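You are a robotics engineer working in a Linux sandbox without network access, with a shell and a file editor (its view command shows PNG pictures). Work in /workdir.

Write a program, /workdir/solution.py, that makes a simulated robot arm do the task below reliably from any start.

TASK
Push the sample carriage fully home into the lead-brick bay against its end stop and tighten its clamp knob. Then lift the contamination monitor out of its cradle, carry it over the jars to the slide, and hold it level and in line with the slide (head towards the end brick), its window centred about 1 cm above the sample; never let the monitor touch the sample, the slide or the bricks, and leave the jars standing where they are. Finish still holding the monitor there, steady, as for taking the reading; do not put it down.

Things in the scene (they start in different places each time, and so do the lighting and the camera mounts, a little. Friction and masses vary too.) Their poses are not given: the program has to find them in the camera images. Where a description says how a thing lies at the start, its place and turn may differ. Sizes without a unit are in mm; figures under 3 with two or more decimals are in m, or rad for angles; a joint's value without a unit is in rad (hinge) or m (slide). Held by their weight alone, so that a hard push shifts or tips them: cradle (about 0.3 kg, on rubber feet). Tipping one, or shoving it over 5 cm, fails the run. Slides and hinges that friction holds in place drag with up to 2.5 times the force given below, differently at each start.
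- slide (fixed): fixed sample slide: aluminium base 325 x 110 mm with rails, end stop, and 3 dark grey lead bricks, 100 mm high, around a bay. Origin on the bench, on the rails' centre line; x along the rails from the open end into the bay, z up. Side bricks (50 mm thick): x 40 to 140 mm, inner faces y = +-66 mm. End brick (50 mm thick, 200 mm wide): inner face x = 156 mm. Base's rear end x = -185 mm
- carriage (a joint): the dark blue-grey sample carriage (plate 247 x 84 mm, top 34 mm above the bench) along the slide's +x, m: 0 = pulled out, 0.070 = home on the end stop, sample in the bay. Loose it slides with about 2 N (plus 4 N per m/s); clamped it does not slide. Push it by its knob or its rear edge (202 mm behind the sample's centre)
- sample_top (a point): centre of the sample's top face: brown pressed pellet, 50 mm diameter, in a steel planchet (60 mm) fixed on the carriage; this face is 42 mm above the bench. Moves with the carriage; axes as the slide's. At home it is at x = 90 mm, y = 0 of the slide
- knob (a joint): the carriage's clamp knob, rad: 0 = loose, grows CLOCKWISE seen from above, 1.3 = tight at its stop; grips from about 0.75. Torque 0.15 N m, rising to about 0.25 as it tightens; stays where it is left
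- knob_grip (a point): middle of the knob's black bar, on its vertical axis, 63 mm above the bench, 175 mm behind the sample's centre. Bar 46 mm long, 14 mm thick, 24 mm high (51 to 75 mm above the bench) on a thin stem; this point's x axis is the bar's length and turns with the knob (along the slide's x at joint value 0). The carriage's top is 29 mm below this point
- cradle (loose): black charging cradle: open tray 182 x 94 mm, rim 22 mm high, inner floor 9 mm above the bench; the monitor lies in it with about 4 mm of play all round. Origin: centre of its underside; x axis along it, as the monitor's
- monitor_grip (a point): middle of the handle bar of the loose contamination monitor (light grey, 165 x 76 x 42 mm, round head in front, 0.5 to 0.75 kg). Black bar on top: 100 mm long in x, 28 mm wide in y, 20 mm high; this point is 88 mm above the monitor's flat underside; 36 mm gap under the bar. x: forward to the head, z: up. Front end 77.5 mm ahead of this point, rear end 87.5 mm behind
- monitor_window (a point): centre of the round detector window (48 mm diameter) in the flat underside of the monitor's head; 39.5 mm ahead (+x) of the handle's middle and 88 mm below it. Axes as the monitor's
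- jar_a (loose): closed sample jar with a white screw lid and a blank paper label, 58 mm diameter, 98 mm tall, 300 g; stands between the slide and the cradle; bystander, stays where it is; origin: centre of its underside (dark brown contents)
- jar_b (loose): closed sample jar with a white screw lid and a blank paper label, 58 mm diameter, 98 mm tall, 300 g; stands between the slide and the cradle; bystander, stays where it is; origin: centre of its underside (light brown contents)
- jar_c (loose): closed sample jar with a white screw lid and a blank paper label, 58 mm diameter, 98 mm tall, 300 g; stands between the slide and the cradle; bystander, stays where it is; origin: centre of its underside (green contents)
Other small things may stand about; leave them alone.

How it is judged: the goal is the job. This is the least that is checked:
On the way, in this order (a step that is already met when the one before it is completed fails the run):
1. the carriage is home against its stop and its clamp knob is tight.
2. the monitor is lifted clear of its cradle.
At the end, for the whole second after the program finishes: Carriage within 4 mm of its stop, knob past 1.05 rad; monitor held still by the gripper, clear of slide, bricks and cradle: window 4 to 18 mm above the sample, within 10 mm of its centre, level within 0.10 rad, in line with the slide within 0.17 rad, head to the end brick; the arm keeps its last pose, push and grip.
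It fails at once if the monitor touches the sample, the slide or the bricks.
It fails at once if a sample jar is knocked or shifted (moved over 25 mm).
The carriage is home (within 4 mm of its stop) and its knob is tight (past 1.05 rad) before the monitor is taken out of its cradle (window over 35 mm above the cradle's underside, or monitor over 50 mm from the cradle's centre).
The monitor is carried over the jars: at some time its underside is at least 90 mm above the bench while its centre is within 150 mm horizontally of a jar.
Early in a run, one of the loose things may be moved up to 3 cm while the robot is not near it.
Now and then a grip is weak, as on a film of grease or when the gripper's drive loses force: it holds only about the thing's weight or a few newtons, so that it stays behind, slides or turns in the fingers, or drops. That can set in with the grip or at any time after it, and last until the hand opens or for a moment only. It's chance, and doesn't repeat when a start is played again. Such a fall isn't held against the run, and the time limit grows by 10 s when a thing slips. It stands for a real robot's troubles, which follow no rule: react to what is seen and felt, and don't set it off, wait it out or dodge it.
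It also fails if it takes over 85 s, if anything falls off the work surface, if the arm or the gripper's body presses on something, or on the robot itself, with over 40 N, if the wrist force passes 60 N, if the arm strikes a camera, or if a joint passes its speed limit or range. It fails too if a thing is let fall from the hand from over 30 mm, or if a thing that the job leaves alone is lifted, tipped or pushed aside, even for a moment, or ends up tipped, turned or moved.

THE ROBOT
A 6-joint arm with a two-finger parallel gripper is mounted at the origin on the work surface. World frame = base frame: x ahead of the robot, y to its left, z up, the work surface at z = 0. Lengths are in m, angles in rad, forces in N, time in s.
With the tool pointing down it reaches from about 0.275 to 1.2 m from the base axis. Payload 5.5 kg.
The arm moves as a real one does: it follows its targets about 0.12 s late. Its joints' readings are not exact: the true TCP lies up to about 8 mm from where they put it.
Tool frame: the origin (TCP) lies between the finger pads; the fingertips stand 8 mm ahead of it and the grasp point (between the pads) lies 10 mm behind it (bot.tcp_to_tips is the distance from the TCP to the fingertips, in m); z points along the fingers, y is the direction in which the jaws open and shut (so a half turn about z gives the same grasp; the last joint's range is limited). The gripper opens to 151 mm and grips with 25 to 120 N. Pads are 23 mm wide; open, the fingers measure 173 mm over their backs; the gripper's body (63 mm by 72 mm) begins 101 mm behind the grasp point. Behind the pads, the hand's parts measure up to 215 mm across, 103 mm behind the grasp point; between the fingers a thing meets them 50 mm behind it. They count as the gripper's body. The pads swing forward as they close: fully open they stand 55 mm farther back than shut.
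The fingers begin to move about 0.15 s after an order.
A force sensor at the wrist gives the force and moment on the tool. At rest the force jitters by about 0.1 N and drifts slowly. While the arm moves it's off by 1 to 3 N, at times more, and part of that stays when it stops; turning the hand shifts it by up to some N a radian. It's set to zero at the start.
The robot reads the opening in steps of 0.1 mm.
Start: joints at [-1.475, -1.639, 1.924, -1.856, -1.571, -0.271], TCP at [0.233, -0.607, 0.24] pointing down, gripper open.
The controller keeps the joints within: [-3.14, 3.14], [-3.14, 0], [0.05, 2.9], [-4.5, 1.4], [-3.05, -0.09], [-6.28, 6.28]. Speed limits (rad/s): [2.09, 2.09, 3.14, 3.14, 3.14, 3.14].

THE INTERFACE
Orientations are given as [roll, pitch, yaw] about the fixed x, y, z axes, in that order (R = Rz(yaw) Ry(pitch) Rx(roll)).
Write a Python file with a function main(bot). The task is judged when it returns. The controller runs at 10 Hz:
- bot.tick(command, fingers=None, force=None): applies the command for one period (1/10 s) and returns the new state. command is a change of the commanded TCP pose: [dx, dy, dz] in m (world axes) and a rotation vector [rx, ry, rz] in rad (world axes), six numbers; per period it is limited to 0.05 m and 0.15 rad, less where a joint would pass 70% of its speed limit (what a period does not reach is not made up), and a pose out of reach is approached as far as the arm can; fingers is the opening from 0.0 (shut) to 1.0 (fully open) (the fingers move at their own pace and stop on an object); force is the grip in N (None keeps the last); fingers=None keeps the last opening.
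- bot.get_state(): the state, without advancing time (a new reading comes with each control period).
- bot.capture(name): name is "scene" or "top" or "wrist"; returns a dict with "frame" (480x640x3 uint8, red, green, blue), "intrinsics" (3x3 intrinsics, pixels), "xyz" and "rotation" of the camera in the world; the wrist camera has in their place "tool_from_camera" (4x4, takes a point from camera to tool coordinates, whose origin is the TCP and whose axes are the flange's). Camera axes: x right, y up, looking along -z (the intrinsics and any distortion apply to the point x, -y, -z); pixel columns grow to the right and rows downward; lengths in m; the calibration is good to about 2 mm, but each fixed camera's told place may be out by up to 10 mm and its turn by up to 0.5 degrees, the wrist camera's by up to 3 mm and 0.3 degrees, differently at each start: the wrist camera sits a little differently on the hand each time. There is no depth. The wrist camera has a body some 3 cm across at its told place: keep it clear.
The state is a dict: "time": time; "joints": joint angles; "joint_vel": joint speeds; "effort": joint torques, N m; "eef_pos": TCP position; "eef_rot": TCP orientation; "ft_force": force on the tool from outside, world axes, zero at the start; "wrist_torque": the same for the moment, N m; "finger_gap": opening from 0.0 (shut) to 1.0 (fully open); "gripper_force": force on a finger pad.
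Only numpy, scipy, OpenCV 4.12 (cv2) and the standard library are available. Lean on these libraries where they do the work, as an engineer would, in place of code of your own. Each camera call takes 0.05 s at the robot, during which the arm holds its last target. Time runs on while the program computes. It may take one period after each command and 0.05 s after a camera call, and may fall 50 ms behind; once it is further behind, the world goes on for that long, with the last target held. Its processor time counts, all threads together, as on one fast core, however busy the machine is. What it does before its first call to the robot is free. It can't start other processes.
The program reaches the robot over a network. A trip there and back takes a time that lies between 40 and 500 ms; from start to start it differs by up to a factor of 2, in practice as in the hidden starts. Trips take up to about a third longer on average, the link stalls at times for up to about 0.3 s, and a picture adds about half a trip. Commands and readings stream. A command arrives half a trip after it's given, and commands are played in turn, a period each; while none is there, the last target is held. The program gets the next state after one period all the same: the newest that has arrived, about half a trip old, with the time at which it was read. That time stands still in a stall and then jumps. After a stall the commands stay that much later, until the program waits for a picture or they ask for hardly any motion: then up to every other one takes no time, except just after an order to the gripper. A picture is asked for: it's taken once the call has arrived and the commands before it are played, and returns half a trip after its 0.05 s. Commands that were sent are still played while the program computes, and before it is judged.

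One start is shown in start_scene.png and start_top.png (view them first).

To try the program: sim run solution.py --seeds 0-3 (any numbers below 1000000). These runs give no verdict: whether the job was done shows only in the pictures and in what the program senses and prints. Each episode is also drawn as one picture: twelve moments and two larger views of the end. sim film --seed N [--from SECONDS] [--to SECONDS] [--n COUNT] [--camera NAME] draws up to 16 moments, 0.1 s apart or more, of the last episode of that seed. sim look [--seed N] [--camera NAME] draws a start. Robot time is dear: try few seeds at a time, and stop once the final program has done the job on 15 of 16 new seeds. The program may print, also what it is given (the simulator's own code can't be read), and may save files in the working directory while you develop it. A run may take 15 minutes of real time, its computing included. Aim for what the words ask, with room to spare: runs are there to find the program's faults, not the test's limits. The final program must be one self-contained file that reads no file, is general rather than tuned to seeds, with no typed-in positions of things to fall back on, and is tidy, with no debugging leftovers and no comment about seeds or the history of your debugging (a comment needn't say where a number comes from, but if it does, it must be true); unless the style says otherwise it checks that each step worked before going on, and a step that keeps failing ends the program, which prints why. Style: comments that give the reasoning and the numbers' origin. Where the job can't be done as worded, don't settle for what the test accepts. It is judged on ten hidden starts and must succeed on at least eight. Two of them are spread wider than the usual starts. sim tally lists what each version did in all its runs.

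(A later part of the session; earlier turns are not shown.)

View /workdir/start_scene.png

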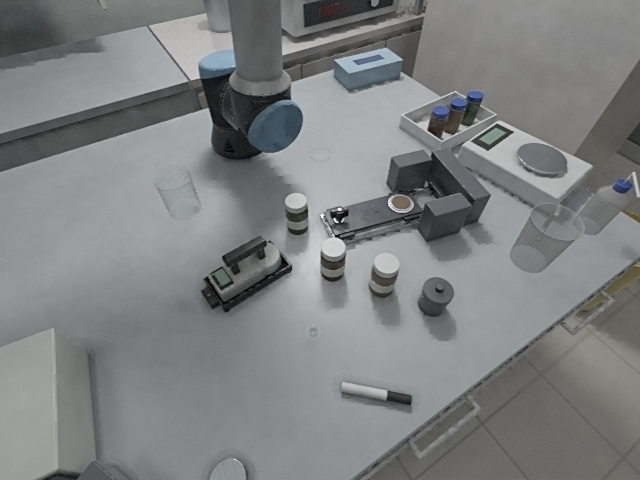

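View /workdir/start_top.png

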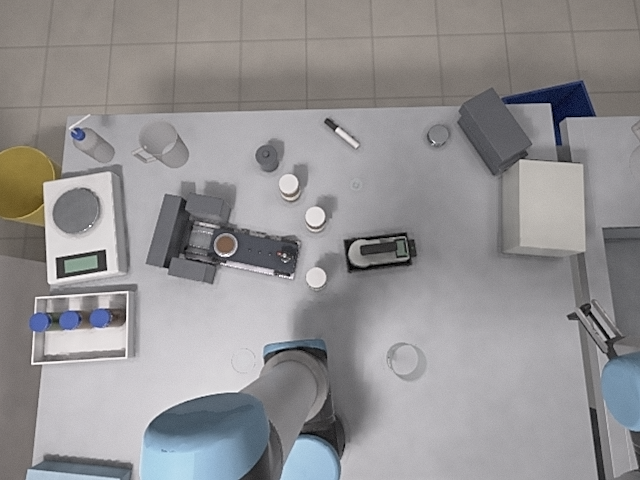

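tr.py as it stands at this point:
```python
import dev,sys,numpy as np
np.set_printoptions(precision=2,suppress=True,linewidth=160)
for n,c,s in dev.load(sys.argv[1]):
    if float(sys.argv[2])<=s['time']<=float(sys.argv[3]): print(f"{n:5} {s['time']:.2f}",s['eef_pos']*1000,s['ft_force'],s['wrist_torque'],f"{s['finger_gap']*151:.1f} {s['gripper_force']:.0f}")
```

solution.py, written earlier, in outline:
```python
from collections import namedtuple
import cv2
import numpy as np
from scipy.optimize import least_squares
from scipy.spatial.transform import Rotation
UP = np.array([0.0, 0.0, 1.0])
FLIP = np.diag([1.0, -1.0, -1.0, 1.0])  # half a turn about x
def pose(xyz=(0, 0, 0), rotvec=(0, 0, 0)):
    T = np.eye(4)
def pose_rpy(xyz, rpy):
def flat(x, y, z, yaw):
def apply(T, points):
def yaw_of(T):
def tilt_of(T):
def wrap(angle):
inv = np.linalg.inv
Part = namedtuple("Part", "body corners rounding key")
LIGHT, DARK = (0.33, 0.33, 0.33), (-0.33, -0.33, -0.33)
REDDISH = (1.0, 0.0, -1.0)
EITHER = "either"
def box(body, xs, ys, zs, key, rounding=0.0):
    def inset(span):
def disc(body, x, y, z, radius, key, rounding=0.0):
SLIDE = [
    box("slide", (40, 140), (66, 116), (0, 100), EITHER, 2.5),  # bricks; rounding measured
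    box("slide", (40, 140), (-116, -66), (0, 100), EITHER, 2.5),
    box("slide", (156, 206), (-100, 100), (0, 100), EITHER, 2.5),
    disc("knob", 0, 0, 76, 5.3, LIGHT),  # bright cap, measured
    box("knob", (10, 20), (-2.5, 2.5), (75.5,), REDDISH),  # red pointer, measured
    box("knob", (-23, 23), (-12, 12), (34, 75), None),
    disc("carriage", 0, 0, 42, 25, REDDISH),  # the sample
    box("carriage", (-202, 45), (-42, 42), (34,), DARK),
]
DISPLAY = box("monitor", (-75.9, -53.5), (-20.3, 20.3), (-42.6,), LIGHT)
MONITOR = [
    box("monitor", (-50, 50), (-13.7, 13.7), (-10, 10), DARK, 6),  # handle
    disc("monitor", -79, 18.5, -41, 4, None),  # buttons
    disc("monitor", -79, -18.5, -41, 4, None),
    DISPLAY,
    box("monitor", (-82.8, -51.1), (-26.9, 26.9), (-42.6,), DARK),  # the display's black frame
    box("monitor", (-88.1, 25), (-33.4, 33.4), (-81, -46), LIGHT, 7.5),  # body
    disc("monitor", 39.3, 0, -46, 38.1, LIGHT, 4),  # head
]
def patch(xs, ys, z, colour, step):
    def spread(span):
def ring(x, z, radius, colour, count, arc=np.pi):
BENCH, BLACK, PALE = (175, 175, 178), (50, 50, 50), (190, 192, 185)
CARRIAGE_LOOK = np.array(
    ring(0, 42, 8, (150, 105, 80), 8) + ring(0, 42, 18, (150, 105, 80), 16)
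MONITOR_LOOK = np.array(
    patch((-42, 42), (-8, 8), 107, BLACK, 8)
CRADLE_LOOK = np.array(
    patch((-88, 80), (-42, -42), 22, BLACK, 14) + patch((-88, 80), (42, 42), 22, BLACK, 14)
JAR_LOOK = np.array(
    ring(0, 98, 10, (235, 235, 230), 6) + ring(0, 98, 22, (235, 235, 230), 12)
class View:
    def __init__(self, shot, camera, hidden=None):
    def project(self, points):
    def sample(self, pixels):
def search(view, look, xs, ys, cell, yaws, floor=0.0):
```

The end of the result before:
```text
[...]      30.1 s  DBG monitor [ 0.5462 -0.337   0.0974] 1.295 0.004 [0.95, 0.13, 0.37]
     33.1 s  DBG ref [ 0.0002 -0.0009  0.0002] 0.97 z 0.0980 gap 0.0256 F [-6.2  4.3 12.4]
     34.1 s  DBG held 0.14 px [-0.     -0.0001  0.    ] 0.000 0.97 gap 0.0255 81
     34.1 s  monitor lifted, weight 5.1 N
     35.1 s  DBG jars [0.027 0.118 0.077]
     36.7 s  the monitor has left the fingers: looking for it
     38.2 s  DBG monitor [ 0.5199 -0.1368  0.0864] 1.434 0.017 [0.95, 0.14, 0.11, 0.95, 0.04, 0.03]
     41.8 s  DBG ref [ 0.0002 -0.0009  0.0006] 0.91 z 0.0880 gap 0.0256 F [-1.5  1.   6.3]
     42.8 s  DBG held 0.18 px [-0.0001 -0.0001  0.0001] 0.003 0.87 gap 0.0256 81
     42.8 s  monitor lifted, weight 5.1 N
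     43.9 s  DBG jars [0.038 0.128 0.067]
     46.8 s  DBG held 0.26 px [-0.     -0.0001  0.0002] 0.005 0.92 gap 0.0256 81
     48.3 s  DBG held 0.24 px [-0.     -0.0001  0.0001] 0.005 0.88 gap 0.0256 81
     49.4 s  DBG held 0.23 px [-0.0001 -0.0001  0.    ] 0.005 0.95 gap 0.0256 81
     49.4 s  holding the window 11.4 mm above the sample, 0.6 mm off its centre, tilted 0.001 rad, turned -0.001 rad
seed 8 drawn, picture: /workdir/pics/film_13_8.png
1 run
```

```bash
cd /workdir; python3 tr.py 6 27 28.2; echo; python3 tr.py 6 70.5 75.6 | awk 'NR%2'; echo; python3 tr.py 8 0 23.6 | awk 'NR%3==0'
cat > t7.py <<'E'
from solution import *
import solution as S,dev,sys
np.set_printoptions(precision=4,suppress=True,linewidth=160)
L=[x for x in dev.load(7) if x[0]=='wrist' and 31<x[2]['time']<38]; ims=[]
for n,c,s in L:
    T=pose_rpy(s['eef_pos'],s['eef_rot']); v=View(c,T@c['tool_from_camera'],[apply(T,x) for x in hand_outline(s['finger_gap']*FULL_GAP)])
    M=flat(.4421,.2795,.1054,1.928) if s['finger_gap']>.5 else T@inv(GRASP)
    for i in range(3):
        M,q=Job.fit_monitor(v,M,[.005,.005,.01,.2,.2,.05],(10,8,5,3,2.5)); print(s['time'],M[:3,3],Rotation.from_matrix(M[:3,:3]).as_euler('xyz'),q)
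    ims.append(dev.overlay(S,v,MONITOR,{'monitor':M},2)[0][:850,400:880])
cv2.imwrite('m.png',np.hstack(ims))
E
python3 t7.py
```

View /workdir/m.png

```text
tick  27.06 [ 507.49 -206.55   83.31] [ 0.06 -0.15  0.01] [ 0. -0. -0.] 41.9 0
tick  27.16 [ 507.6  -206.66   83.33] [ 0.04 -0.18 -0.  ] [-0. -0. -0.] 41.9 0
tick  27.26 [ 507.55 -206.59   83.24] [-0.01 -0.19  0.2 ] [-0.01 -0.   -0.  ] 41.9 0
tick  27.36 [ 507.54 -206.66   83.23] [ 0.15 -0.08  0.21] [ 0.02 -0.   -0.01] 41.9 0
tick  27.46 [ 507.56 -206.62   83.28] [ 0.08 -0.15  0.21] [-0.01  0.01  0.01] 41.9 0
tick  27.55 [ 507.58 -206.64   83.27] [ 0.04 -0.14  0.02] [-0.01 -0.01  0.01] 35.7 0
tick  27.66 [ 507.7  -206.79   83.68] [-4.87  2.44 10.91] [ 1.08  2.01 -0.02] 25.5 80
tick  27.76 [ 507.64 -206.79   83.65] [-5.45  2.69 11.77] [ 1.1   2.11 -0.02] 25.5 80
tick  27.86 [ 507.57 -206.78   83.58] [-1.26  0.05 -2.33] [0.06 0.53 0.01] 26.7 42
wrist 28.03 [ 507.45 -206.67   83.23] [-1.4  -0.37  1.16] [-0.06  0.53 -0.01] 27.6 12
tick  28.14 [ 507.46 -206.66   83.24] [-1.47 -0.3   1.38] [-0.05  0.53 -0.  ] 27.6 12

tick  70.52 [ 509.33 -207.79   84.31] [ 0.2  -0.2   0.01] [ 0.02 -0.01 -0.01] 41.9 0
tick  70.72 [ 509.39 -207.81   83.97] [ 0.03 -0.12  0.26] [ 0.01 -0.    0.02] 41.9 0
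tick  70.92 [ 509.4  -207.88   84.01] [-0.18  0.03  0.41] [ 0.02 -0.    0.01] 41.9 0
tick  71.12 [ 509.41 -207.83   83.99] [0.08 0.04 0.21] [0.02 0.   0.01] 41.9 0
tick  71.32 [ 509.56 -208.09   84.48] [-5.7   2.92 12.05] [ 1.1   2.2  -0.02] 25.3 80
tick  71.51 [ 509.54 -208.04   84.46] [-5.66  2.85 11.93] [ 1.08  2.16 -0.03] 25.3 80
tick  71.72 [ 509.5  -208.1    84.44] [-5.66  2.78 11.96] [ 1.08  2.16 -0.02] 25.3 80
tick  71.92 [ 509.5  -208.01   84.41] [-5.73  2.93 11.84] [ 1.1   2.16 -0.04] 25.3 80
tick  72.12 [ 509.48 -208.02   84.41] [-5.72  2.66 11.75] [ 1.08  2.17 -0.03] 25.3 80
tick  72.32 [ 509.53 -208.06   84.46] [-5.66  2.7  11.98] [ 1.07  2.16 -0.03] 25.3 80
tick  72.52 [ 509.5  -208.04   84.46] [-5.71  2.97 11.86] [ 1.1   2.16 -0.03] 25.3 80
tick  72.72 [ 509.48 -208.01   84.4 ] [-5.55  2.97 11.85] [ 1.08  2.17 -0.03] 25.3 80
tick  72.92 [ 509.52 -208.03   84.4 ] [-5.59  2.76 11.63] [ 1.08  2.14 -0.05] 25.3 80
tick  73.26 [ 509.52 -208.04   84.44] [-5.65  2.8  11.77] [ 1.09  2.16 -0.03] 25.3 80
tick  73.46 [ 509.01 -207.51   85.43] [-0.26 -0.08 -6.96] [0.04 0.05 0.01] 25.2 81
tick  73.66 [ 508.96 -207.45   93.24] [-0.67  0.03 -5.66] [ 0.   -0.   -0.01] 25.2 81
tick  73.86 [ 509.08 -207.59  101.43] [ 0.05 -0.36 -5.11] [-0.02 -0.   -0.01] 25.2 81
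tick  74.05 [ 509.07 -207.58  103.46] [ 0.05  0.   -6.01] [ 0.01  0.   -0.  ] 25.2 81
tick  74.26 [ 509.   -207.51  103.49] [ 0.02  0.22 -5.83] [-0.01  0.01 -0.02] 25.2 81
tick  74.46 [ 508.97 -207.48  103.44] [ 0.06  0.07 -5.93] [-0.02  0.    0.01] 25.2 81
tick  74.66 [ 509.   -207.48  103.47] [ 0.13  0.14 -5.85] [-0.02 -0.01 -0.  ] 25.2 81
tick  74.86 [ 508.99 -207.49  103.46] [-0.    0.07 -5.74] [-0.01  0.01 -0.01] 25.2 81
tick  75.06 [ 508.97 -207.47  103.45] [ 0.13  0.11 -5.81] [-0.02 -0.01 -0.  ] 25.2 81
tick  75.26 [ 508.99 -207.48  103.47] [ 0.09  0.18 -5.94] [-0. -0. -0.] 25.2 81
tick  75.56 [ 508.98 -207.47  103.47] [ 0.03  0.23 -5.85] [-0.01 -0.01 -0.  ] 25.2 81

tick  0.72 [ 233.3  -606.27  240.06] [-0.07 -0.03 -0.19] [-0.06 -0.01  0.01] 151.0 0
tick  1.02 [ 237.66 -593.61  240.13] [ 1.07 -0.93 -0.46] [-0.08  0.02  0.01] 151.0 0
tick  1.32 [ 249.1  -560.88  240.53] [ 1.13 -0.33  0.88] [-0.07  0.03  0.  ] 151.0 0
tick  1.62 [ 267.14 -509.22  241.18] [ 0.01 -0.03 -0.75] [-0.06  0.01  0.  ] 151.0 0
tick  1.93 [ 290.94 -441.08  241.95] [ 0.59  0.82 -0.95] [-0.06  0.02  0.01] 151.0 0
tick  2.20 [ 316.91 -366.75  242.77] [ 0.15 -0.42  0.36] [-0.02  0.   -0.01] 151.0 0
tick  2.52 [ 336.66 -308.66  243.38] [-1.38 -3.39 -0.34] [-0.63  0.25  0.03] 151.0 0
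tick  2.83 [ 363.33 -233.79  244.1 ] [ 0.66 -0.83 -0.09] [-0.01  0.03  0.03] 151.0 0
tick  3.12 [ 397.24 -136.41  245.17] [-1.89 -1.92 -0.04] [0.01 0.01 0.01] 151.0 0
tick  3.42 [430.82 -39.48 246.29] [-1.    1.43  1.36] [ 0.01 -0.    0.  ] 151.0 0
tick  3.73 [462.64  52.59 247.36] [-0.14  0.32  1.5 ] [ 0.06 -0.02  0.03] 151.0 0
tick  4.03 [491.22 135.63 248.25] [-0.63  2.92  0.68] [ 0.06 -0.02  0.  ] 151.0 0
tick  4.33 [515.36 205.68 249.  ] [ 0.97  1.36 -0.28] [ 0.08 -0.04  0.01] 151.0 0
tick  4.62 [533.89 259.63 249.46] [0.74 1.   0.43] [ 0.09 -0.04  0.  ] 151.0 0
tick  4.92 [546.   294.88 249.78] [-0.03  2.02  0.17] [ 0.08 -0.04  0.01] 151.0 0
tick  5.22 [551.17 309.84 249.95] [0.58 1.31 0.11] [ 0.07 -0.03  0.01] 151.0 0
wrist 5.56 [551.47 311.02 249.91] [0.08 0.67 0.11] [-0.   -0.04  0.01] 151.0 0
tick  6.03 [551.53 311.03 249.94] [ 0.02  0.01 -0.13] [-0.   -0.01  0.01] 151.0 0
tick  6.33 [551.52 311.06 250.  ] [ 0.39  1.84 -0.29] [-0. -0. -0.] 151.0 0
tick  6.62 [551.51 311.   249.94] [0.51 1.9  0.52] [-0.   -0.02  0.  ] 151.0 0
tick  6.92 [551.55 311.02 249.97] [0.08 0.86 1.02] [0.01 0.   0.01] 151.0 0
tick  7.22 [551.56 311.02 249.97] [-0.79  0.65 -0.62] [-0.01 -0.02  0.  ] 151.0 0
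tick  7.53 [551.55 310.99 250.  ] [ 0.38 -0.01  1.19] [ 0.01 -0.01  0.02] 151.0 0
tick  7.83 [551.53 311.01 249.95] [0.06 0.57 0.49] [-0.02 -0.02  0.01] 151.0 0
tick  8.12 [548.47 310.59 249.97] [-0.52  0.5   0.13] [-0.   -0.06  0.03] 151.0 0
tick  8.43 [536.88 309.05 249.94] [ 0.23  0.97 -0.49] [ 0.03 -0.04 -0.01] 151.0 0
tick  8.72 [518.75 306.71 249.94] [ 0.32  1.02 -0.42] [ 0.   -0.02 -0.02] 151.0 0
tick  9.03 [498.09 303.99 250.  ] [ 1.13 -0.28 -0.19] [-0.01 -0.   -0.  ] 151.0 0
tick  9.32 [479.39 301.54 249.97] [0.9  0.31 0.46] [-0.01  0.01 -0.01] 151.0 0
tick  9.62 [466.62 299.85 250.  ] [ 0.63 -0.08  0.32] [-0.01  0.02 -0.01] 151.0 0
tick  9.93 [462.41 299.31 249.96] [ 0.65  0.33 -0.05] [-0.   -0.01 -0.02] 151.0 0
tick  10.41 [462.3  299.24 249.89] [ 0.57  0.38 -0.08] [ 0.02 -0.01  0.  ] 151.0 0
tick  10.71 [464.8  295.14 246.81] [0.35 0.35 0.49] [0.03 0.03 0.01] 151.0 0
tick  11.01 [473.77 279.77 235.09] [ 0.92  0.81 -0.47] [ 0.05 -0.   -0.01] 151.0 0
tick  11.31 [487.81 255.72 216.69] [-0.19  0.87  1.51] [ 0.01 -0.01 -0.  ] 151.0 0
tick  11.61 [503.85 228.29 195.75] [0.8  0.93 1.12] [-0.02 -0.03 -0.02] 151.0 0
tick  11.91 [518.36 203.34 176.71] [ 0.25 -1.21 -0.12] [-0.04 -0.03  0.  ] 151.0 0
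tick  12.21 [528.12 186.38 163.7 ] [-0.23  0.16 -0.24] [-0.04 -0.05 -0.01] 151.0 0
tick  12.51 [531.41 180.79 159.47] [ 0.09  0.22 -0.11] [-0.01 -0.01  0.01] 151.0 0
tick  12.84 [531.51 180.67 159.4 ] [0.04 0.35 0.08] [0.01 0.01 0.  ] 151.0 0
tick  13.15 [531.46 169.11 148.04] [1.05 0.71 0.68] [ 0.03 -0.02  0.02] 128.4 0
tick  13.45 [530.65 148.31 127.17] [-0.28 -0.46 -0.36] [-0.09 -0.02  0.01] 73.9 0
tick  13.75 [530.75 145.91 124.99] [-0.14  0.38  0.11] [-0.01 -0.01  0.02] 41.9 0
tick  14.05 [530.9  145.92 116.76] [-0.94  0.67 -0.08] [ 0.01 -0.01  0.01] 26.0 0
tick  14.35 [530.8  145.91  91.32] [-0.24  0.9   0.32] [-0.03 -0.03 -0.01] 26.0 0
tick  14.65 [530.66 145.93  68.14] [ 0.04  0.29 -0.58] [ 0. -0. -0.] 26.0 0
tick  14.95 [530.69 145.93  63.11] [-0.25  0.27 -0.1 ] [ 0.02  0.   -0.01] 26.0 0
tick  15.25 [530.7  145.94  63.09] [-0.17  0.15 -0.18] [ 0.   -0.02  0.01] 26.0 0
tick  15.55 [530.75 145.92  63.09] [-0.1   0.42 -0.06] [-0.   -0.01  0.01] 18.1 0
tick  15.85 [530.55 145.95  63.03] [-5.56 -0.12  5.77] [0.09 2.22 0.05] 15.1 3
tick  16.15 [530.21 146.01  63.1 ] [-10.43   0.09  11.06] [0.   4.09 0.15] 13.3 13
tick  16.45 [530.03 146.    63.14] [-6.08  0.3   4.61] [0.07 2.34 0.15] 13.3 12
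tick  16.75 [529.98 146.01  63.24] [-3.6   0.35  0.82] [0.12 1.27 0.15] 13.3 12
tick  17.05 [529.99 146.01  63.31] [-4.24  0.44  3.21] [0.11 1.7  0.15] 12.5 25
tick  17.35 [529.93 146.05  63.3 ] [-3.41  0.56  1.75] [0.12 1.29 0.13] 12.5 25
tick  17.60 [529.94 146.01  63.35] [-2.91  0.52  0.93] [0.14 1.06 0.15] 12.5 25
tick  17.95 [529.82 146.75  63.36] [-1.84 -5.71 -0.11] [-2.13  0.66  0.16] 12.5 25
tick  18.25 [528.94 153.47  63.39] [-1.81 -5.51 -0.13] [-2.14  0.63  0.15] 12.5 25
tick  18.55 [527.3  165.29  63.35] [-1.33 -5.61  0.14] [-2.11  0.52  0.15] 12.5 25
tick  18.85 [525.42 179.62  63.36] [-0.99 -5.01 -0.24] [-2.07  0.41  0.14] 12.5 25
tick  19.15 [523.6  193.28  63.41] [-1.19 -5.08 -0.81] [-2.04  0.29  0.16] 12.5 25
tick  19.45 [522.2  203.31  63.33] [-0.75 -4.6  -0.32] [-1.98  0.18  0.14] 12.5 25
tick  19.75 [521.61 207.6   63.35] [-0.79 -4.63 -1.02] [-1.98  0.12  0.16] 12.5 25
tick  20.05 [521.44 208.87  63.36] [-0.77 -4.5  -1.22] [-1.97  0.09  0.16] 12.5 25
tick  20.35 [521.28 210.07  63.35] [-0.39 -5.01 -1.32] [-2.03  0.04  0.17] 12.5 25
tick  20.64 [521.28 210.43  63.39] [  0.32 -15.31  -1.24] [-6.01 -0.28  0.17] 12.5 25
tick  20.95 [521.2  210.56  63.35] [  0.76 -18.78  -1.11] [-7.39 -0.37  0.18] 12.5 25
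tick  21.25 [521.23 210.49  63.38] [  0.8  -18.27  -1.01] [-7.09 -0.45  0.19] 12.5 25
tick  21.55 [521.19 210.4   63.33] [  0.28 -16.33  -0.76] [-6.55 -0.4   0.21] 12.5 25
tick  21.85 [521.24 210.4   63.43] [ -1.04 -14.64   1.19] [-6.08  0.06  0.25] 12.5 25
tick  22.15 [521.17 210.38  63.47] [ -2.06 -14.01   4.31] [-5.75  0.81  0.37] 12.5 26
tick  22.45 [521.29 210.37  63.66] [ -2.94 -12.52   6.46] [-5.38  1.29  0.49] 12.5 27
tick  22.75 [521.22 210.39  63.75] [ -2.02 -12.23   4.36] [-5.06  0.74  0.5 ] 12.5 26
tick  23.05 [521.21 210.38  63.79] [ -1.3  -11.33   2.36] [-4.81  0.28  0.52] 12.5 26
tick  23.35 [521.19 210.38  63.81] [ -0.7  -11.09   1.77] [-4.67  0.19  0.54] 12.5 26
31.25 [0.4406 0.2834 0.1051] [-0.007   0.0971  1.9259] 0.9223300970873787
31.25 [0.4406 0.2834 0.1051] [-0.0074  0.0981  1.9256] 0.9278846153846154
31.25 [0.4406 0.2834 0.105 ] [-0.0072  0.097   1.9259] 0.9174757281553398
32.5917 [0.4416 0.2818 0.1051] [-0.0068  0.0414  1.928 ] 0.9156626506024096
32.5917 [0.4416 0.2818 0.1051] [-0.0069  0.0417  1.9279] 0.9196787148594378
32.5917 [0.4416 0.2819 0.1051] [-0.007   0.0422  1.9278] 0.9156626506024096
35.7417 [0.4439 0.279  0.1106] [ 0.0015 -0.0398  1.9272] 0.7950819672131147
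35.7417 [0.4439 0.279  0.1104] [ 0.0016 -0.0384  1.9274] 0.7827868852459017
35.7417 [0.4436 0.2797 0.1095] [ 0.0023 -0.0237  1.929 ] 0.7622950819672131
36.7917 [0.4426 0.2799 0.1278] [ 0.0026 -0.0112  1.9288] 0.7654320987654321
36.7917 [0.4426 0.2799 0.1278] [ 0.0032 -0.0113  1.9289] 0.7777777777777778
36.7917 [0.4425 0.2798 0.1278] [ 0.0027 -0.0114  1.93  ] 0.7613168724279835
```

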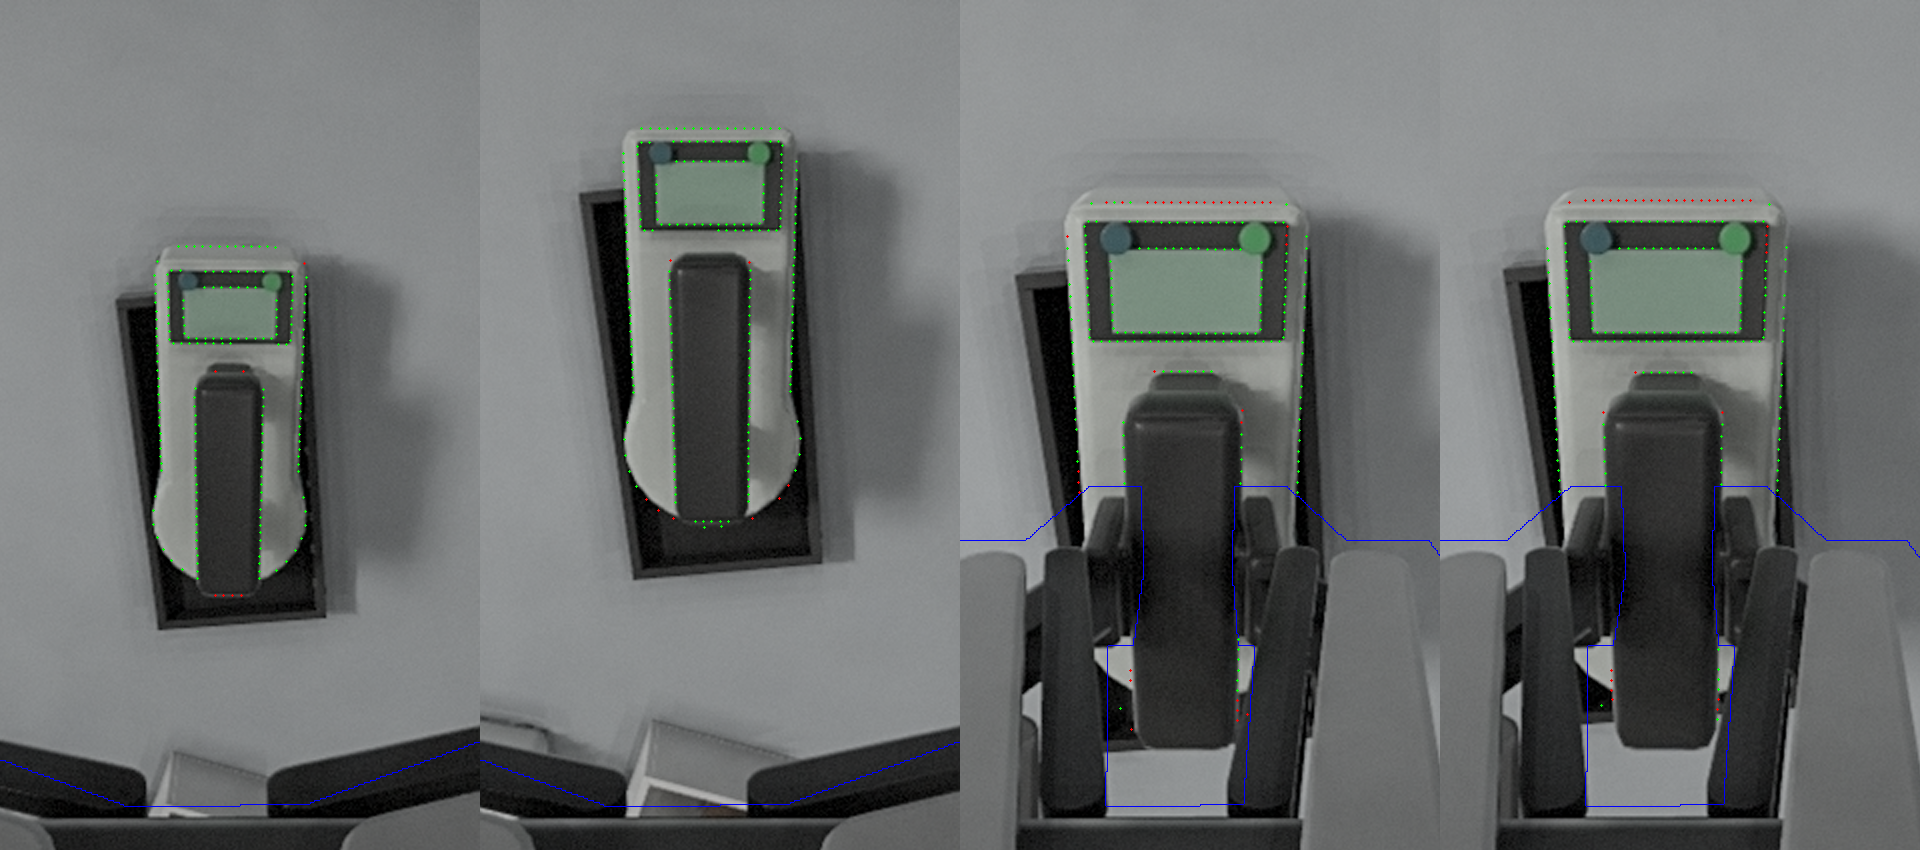

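```bash
cd /workdir; cat > t8.py <<'E'
from solution import *
import solution as S,dev,sys
np.set_printoptions(precision=4,suppress=True,linewidth=160)
L=[x for x in dev.load(7) if x[0]=='wrist' and 31<x[2]['time']<45]
for n,c,s in L:
    T=pose_rpy(s['eef_pos'],s['eef_rot']); v=View(c,T@c['tool_from_camera'],[apply(T,x) for x in hand_outline(s['finger_gap']*FULL_GAP)])
    M=flat(.4421,.2795,.1054,1.928) if s['finger_gap']>.5 else T@inv(GRASP)
    M,q=Job.fit_monitor(v,M,[.005,.005,.01,.2,.2,.05],(10,8,5,3,2.5)); c0=DISPLAY.corners.mean(0)
    post=box("post",(-43,-27),(-9,9),(-46,-10),DARK,1); parts=MONITOR[:1]+[post]+MONITOR[1:]
    for dp in (0,.06,.12,.18):
        G=M@pose(c0,(0,dp,0))@pose(-c0)
        f=lambda p:{'monitor':G@pose(p[:3],p[3:6]),'post':G@pose(p[:3],p[3:6])@pose((p[6],0,0))}
        p,q=fit(v,parts,f,np.zeros(7),[.005,.005,.01,.2,.2,.05,.005],(5,3,2.5,2.5)); W=f(p)['monitor']
        print(round(s['time'],1),dp,W[:3,3],Rotation.from_matrix(W[:3,:3]).as_euler('xyz'),round(p[6]*1e3,1),round(q,2))
L=[x for x in dev.load(8) if x[0]!='tick']; top=View(L[0][1],pose_rpy(L[0][1]['xyz'],L[0][1]['rotation']))
car=best_match(top, CARRIAGE_LOOK, BENCH_X, BENCH_Y, 0.005, ALL_YAWS)[1]; print(car)
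J=Job.__new__(Job); J.say=print; ims=[]
for n,c,s in L[1:3]:
    T=pose_rpy(s['eef_pos'],s['eef_rot']); v=View(c,T@c['tool_from_camera'],[apply(T,x) for x in hand_outline(s['finger_gap']*FULL_GAP)])
    p,q=J.measure_slide(v,car); ims.append(dev.overlay(S,v,SLIDE,slide_frames(p),2)[0][:700])
cv2.imwrite('m.png',np.vstack(ims))
E
python3 t8.py
```

View /workdir/m.png

```text
31.2 0 [0.4406 0.2835 0.1051] [-0.0073  0.0985  1.9257] 1.8 0.92
31.2 0.06 [0.4406 0.2835 0.105 ] [-0.0073  0.0987  1.9256] 1.8 0.92
31.2 0.12 [0.4406 0.2835 0.105 ] [-0.0073  0.0996  1.9256] 1.7 0.92
31.2 0.18 [0.4406 0.2836 0.1049] [-0.007   0.101   1.9258] 1.8 0.91
32.6 0 [0.4416 0.2818 0.1052] [-0.007   0.0411  1.928 ] 0.0 0.92
32.6 0.06 [0.4416 0.2818 0.1052] [-0.0068  0.0408  1.928 ] 0.0 0.92
32.6 0.12 [0.4416 0.2818 0.1053] [-0.0069  0.0403  1.9281] 0.0 0.91
32.6 0.18 [0.4414 0.2826 0.1043] [-0.0065  0.0604  1.9278] 0.0 0.88
35.7 0 [0.444  0.2788 0.111 ] [ 0.0013 -0.0423  1.9263] 0.0 0.79
35.7 0.06 [0.4435 0.2799 0.1095] [ 0.0018 -0.015   1.9285] 0.0 0.77
35.7 0.12 [0.4419 0.284  0.1046] [0.0023 0.102  1.9302] 1.8 0.9
35.7 0.18 [0.4419 0.2839 0.1047] [0.0024 0.099  1.9301] 1.8 0.89
36.8 0 [0.4426 0.2799 0.1279] [ 0.0029 -0.0099  1.9291] 0.0 0.76
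36.8 0.06 [0.441  0.2838 0.1235] [0.0016 0.1036 1.9282] 1.8 0.89
36.8 0.12 [0.4411 0.2837 0.1236] [0.0019 0.1009 1.9283] 1.8 0.88
36.8 0.18 [0.441  0.2838 0.1235] [0.0018 0.1033 1.9282] -1.7 0.86
41.0 0 [ 0.6006 -0.2468  0.2339] [ 0.002  -0.0445  1.4261] 0.0 0.8
41.0 0.06 [ 0.6006 -0.2467  0.2339] [ 0.0014 -0.0442  1.4258] -2.7 0.81
41.0 0.12 [ 0.6013 -0.2407  0.2264] [0.0016 0.1114 1.4292] -2.0 0.91
41.0 0.18 [ 0.6013 -0.2407  0.2264] [0.0015 0.1113 1.4292] -2.0 0.91
42.5 0 [ 0.6024 -0.2411  0.1588] [-0.0006  0.1164  1.4268] -1.9 0.89
42.5 0.06 [ 0.6024 -0.2411  0.1588] [-0.0012  0.1166  1.4267] -1.9 0.89
42.5 0.12 [ 0.6024 -0.2412  0.1589] [-0.0014  0.1159  1.4267] -2.0 0.89
42.5 0.18 [ 0.6024 -0.2412  0.159 ] [-0.0007  0.1148  1.4269] -2.0 0.9
43.7 0 [ 0.6024 -0.2413  0.1358] [0.0012 0.1147 1.429 ] -1.8 0.89
43.7 0.06 [ 0.6025 -0.2413  0.1358] [0.0011 0.1151 1.4287] -1.9 0.9
43.7 0.12 [ 0.6025 -0.2413  0.1358] [0.0012 0.1149 1.4286] -1.8 0.91
43.7 0.18 [ 0.6025 -0.2412  0.1357] [0.0009 0.1159 1.4284] -1.9 0.91
[0.505  0.32   1.7017]
DBG slide [0.5102 0.293  0.0069 1.7259 0.0097 0.0886] 0.44
DBG slide [ 0.5091  0.2957 -0.0006  1.7047  0.0037  0.1984] 0.67
```

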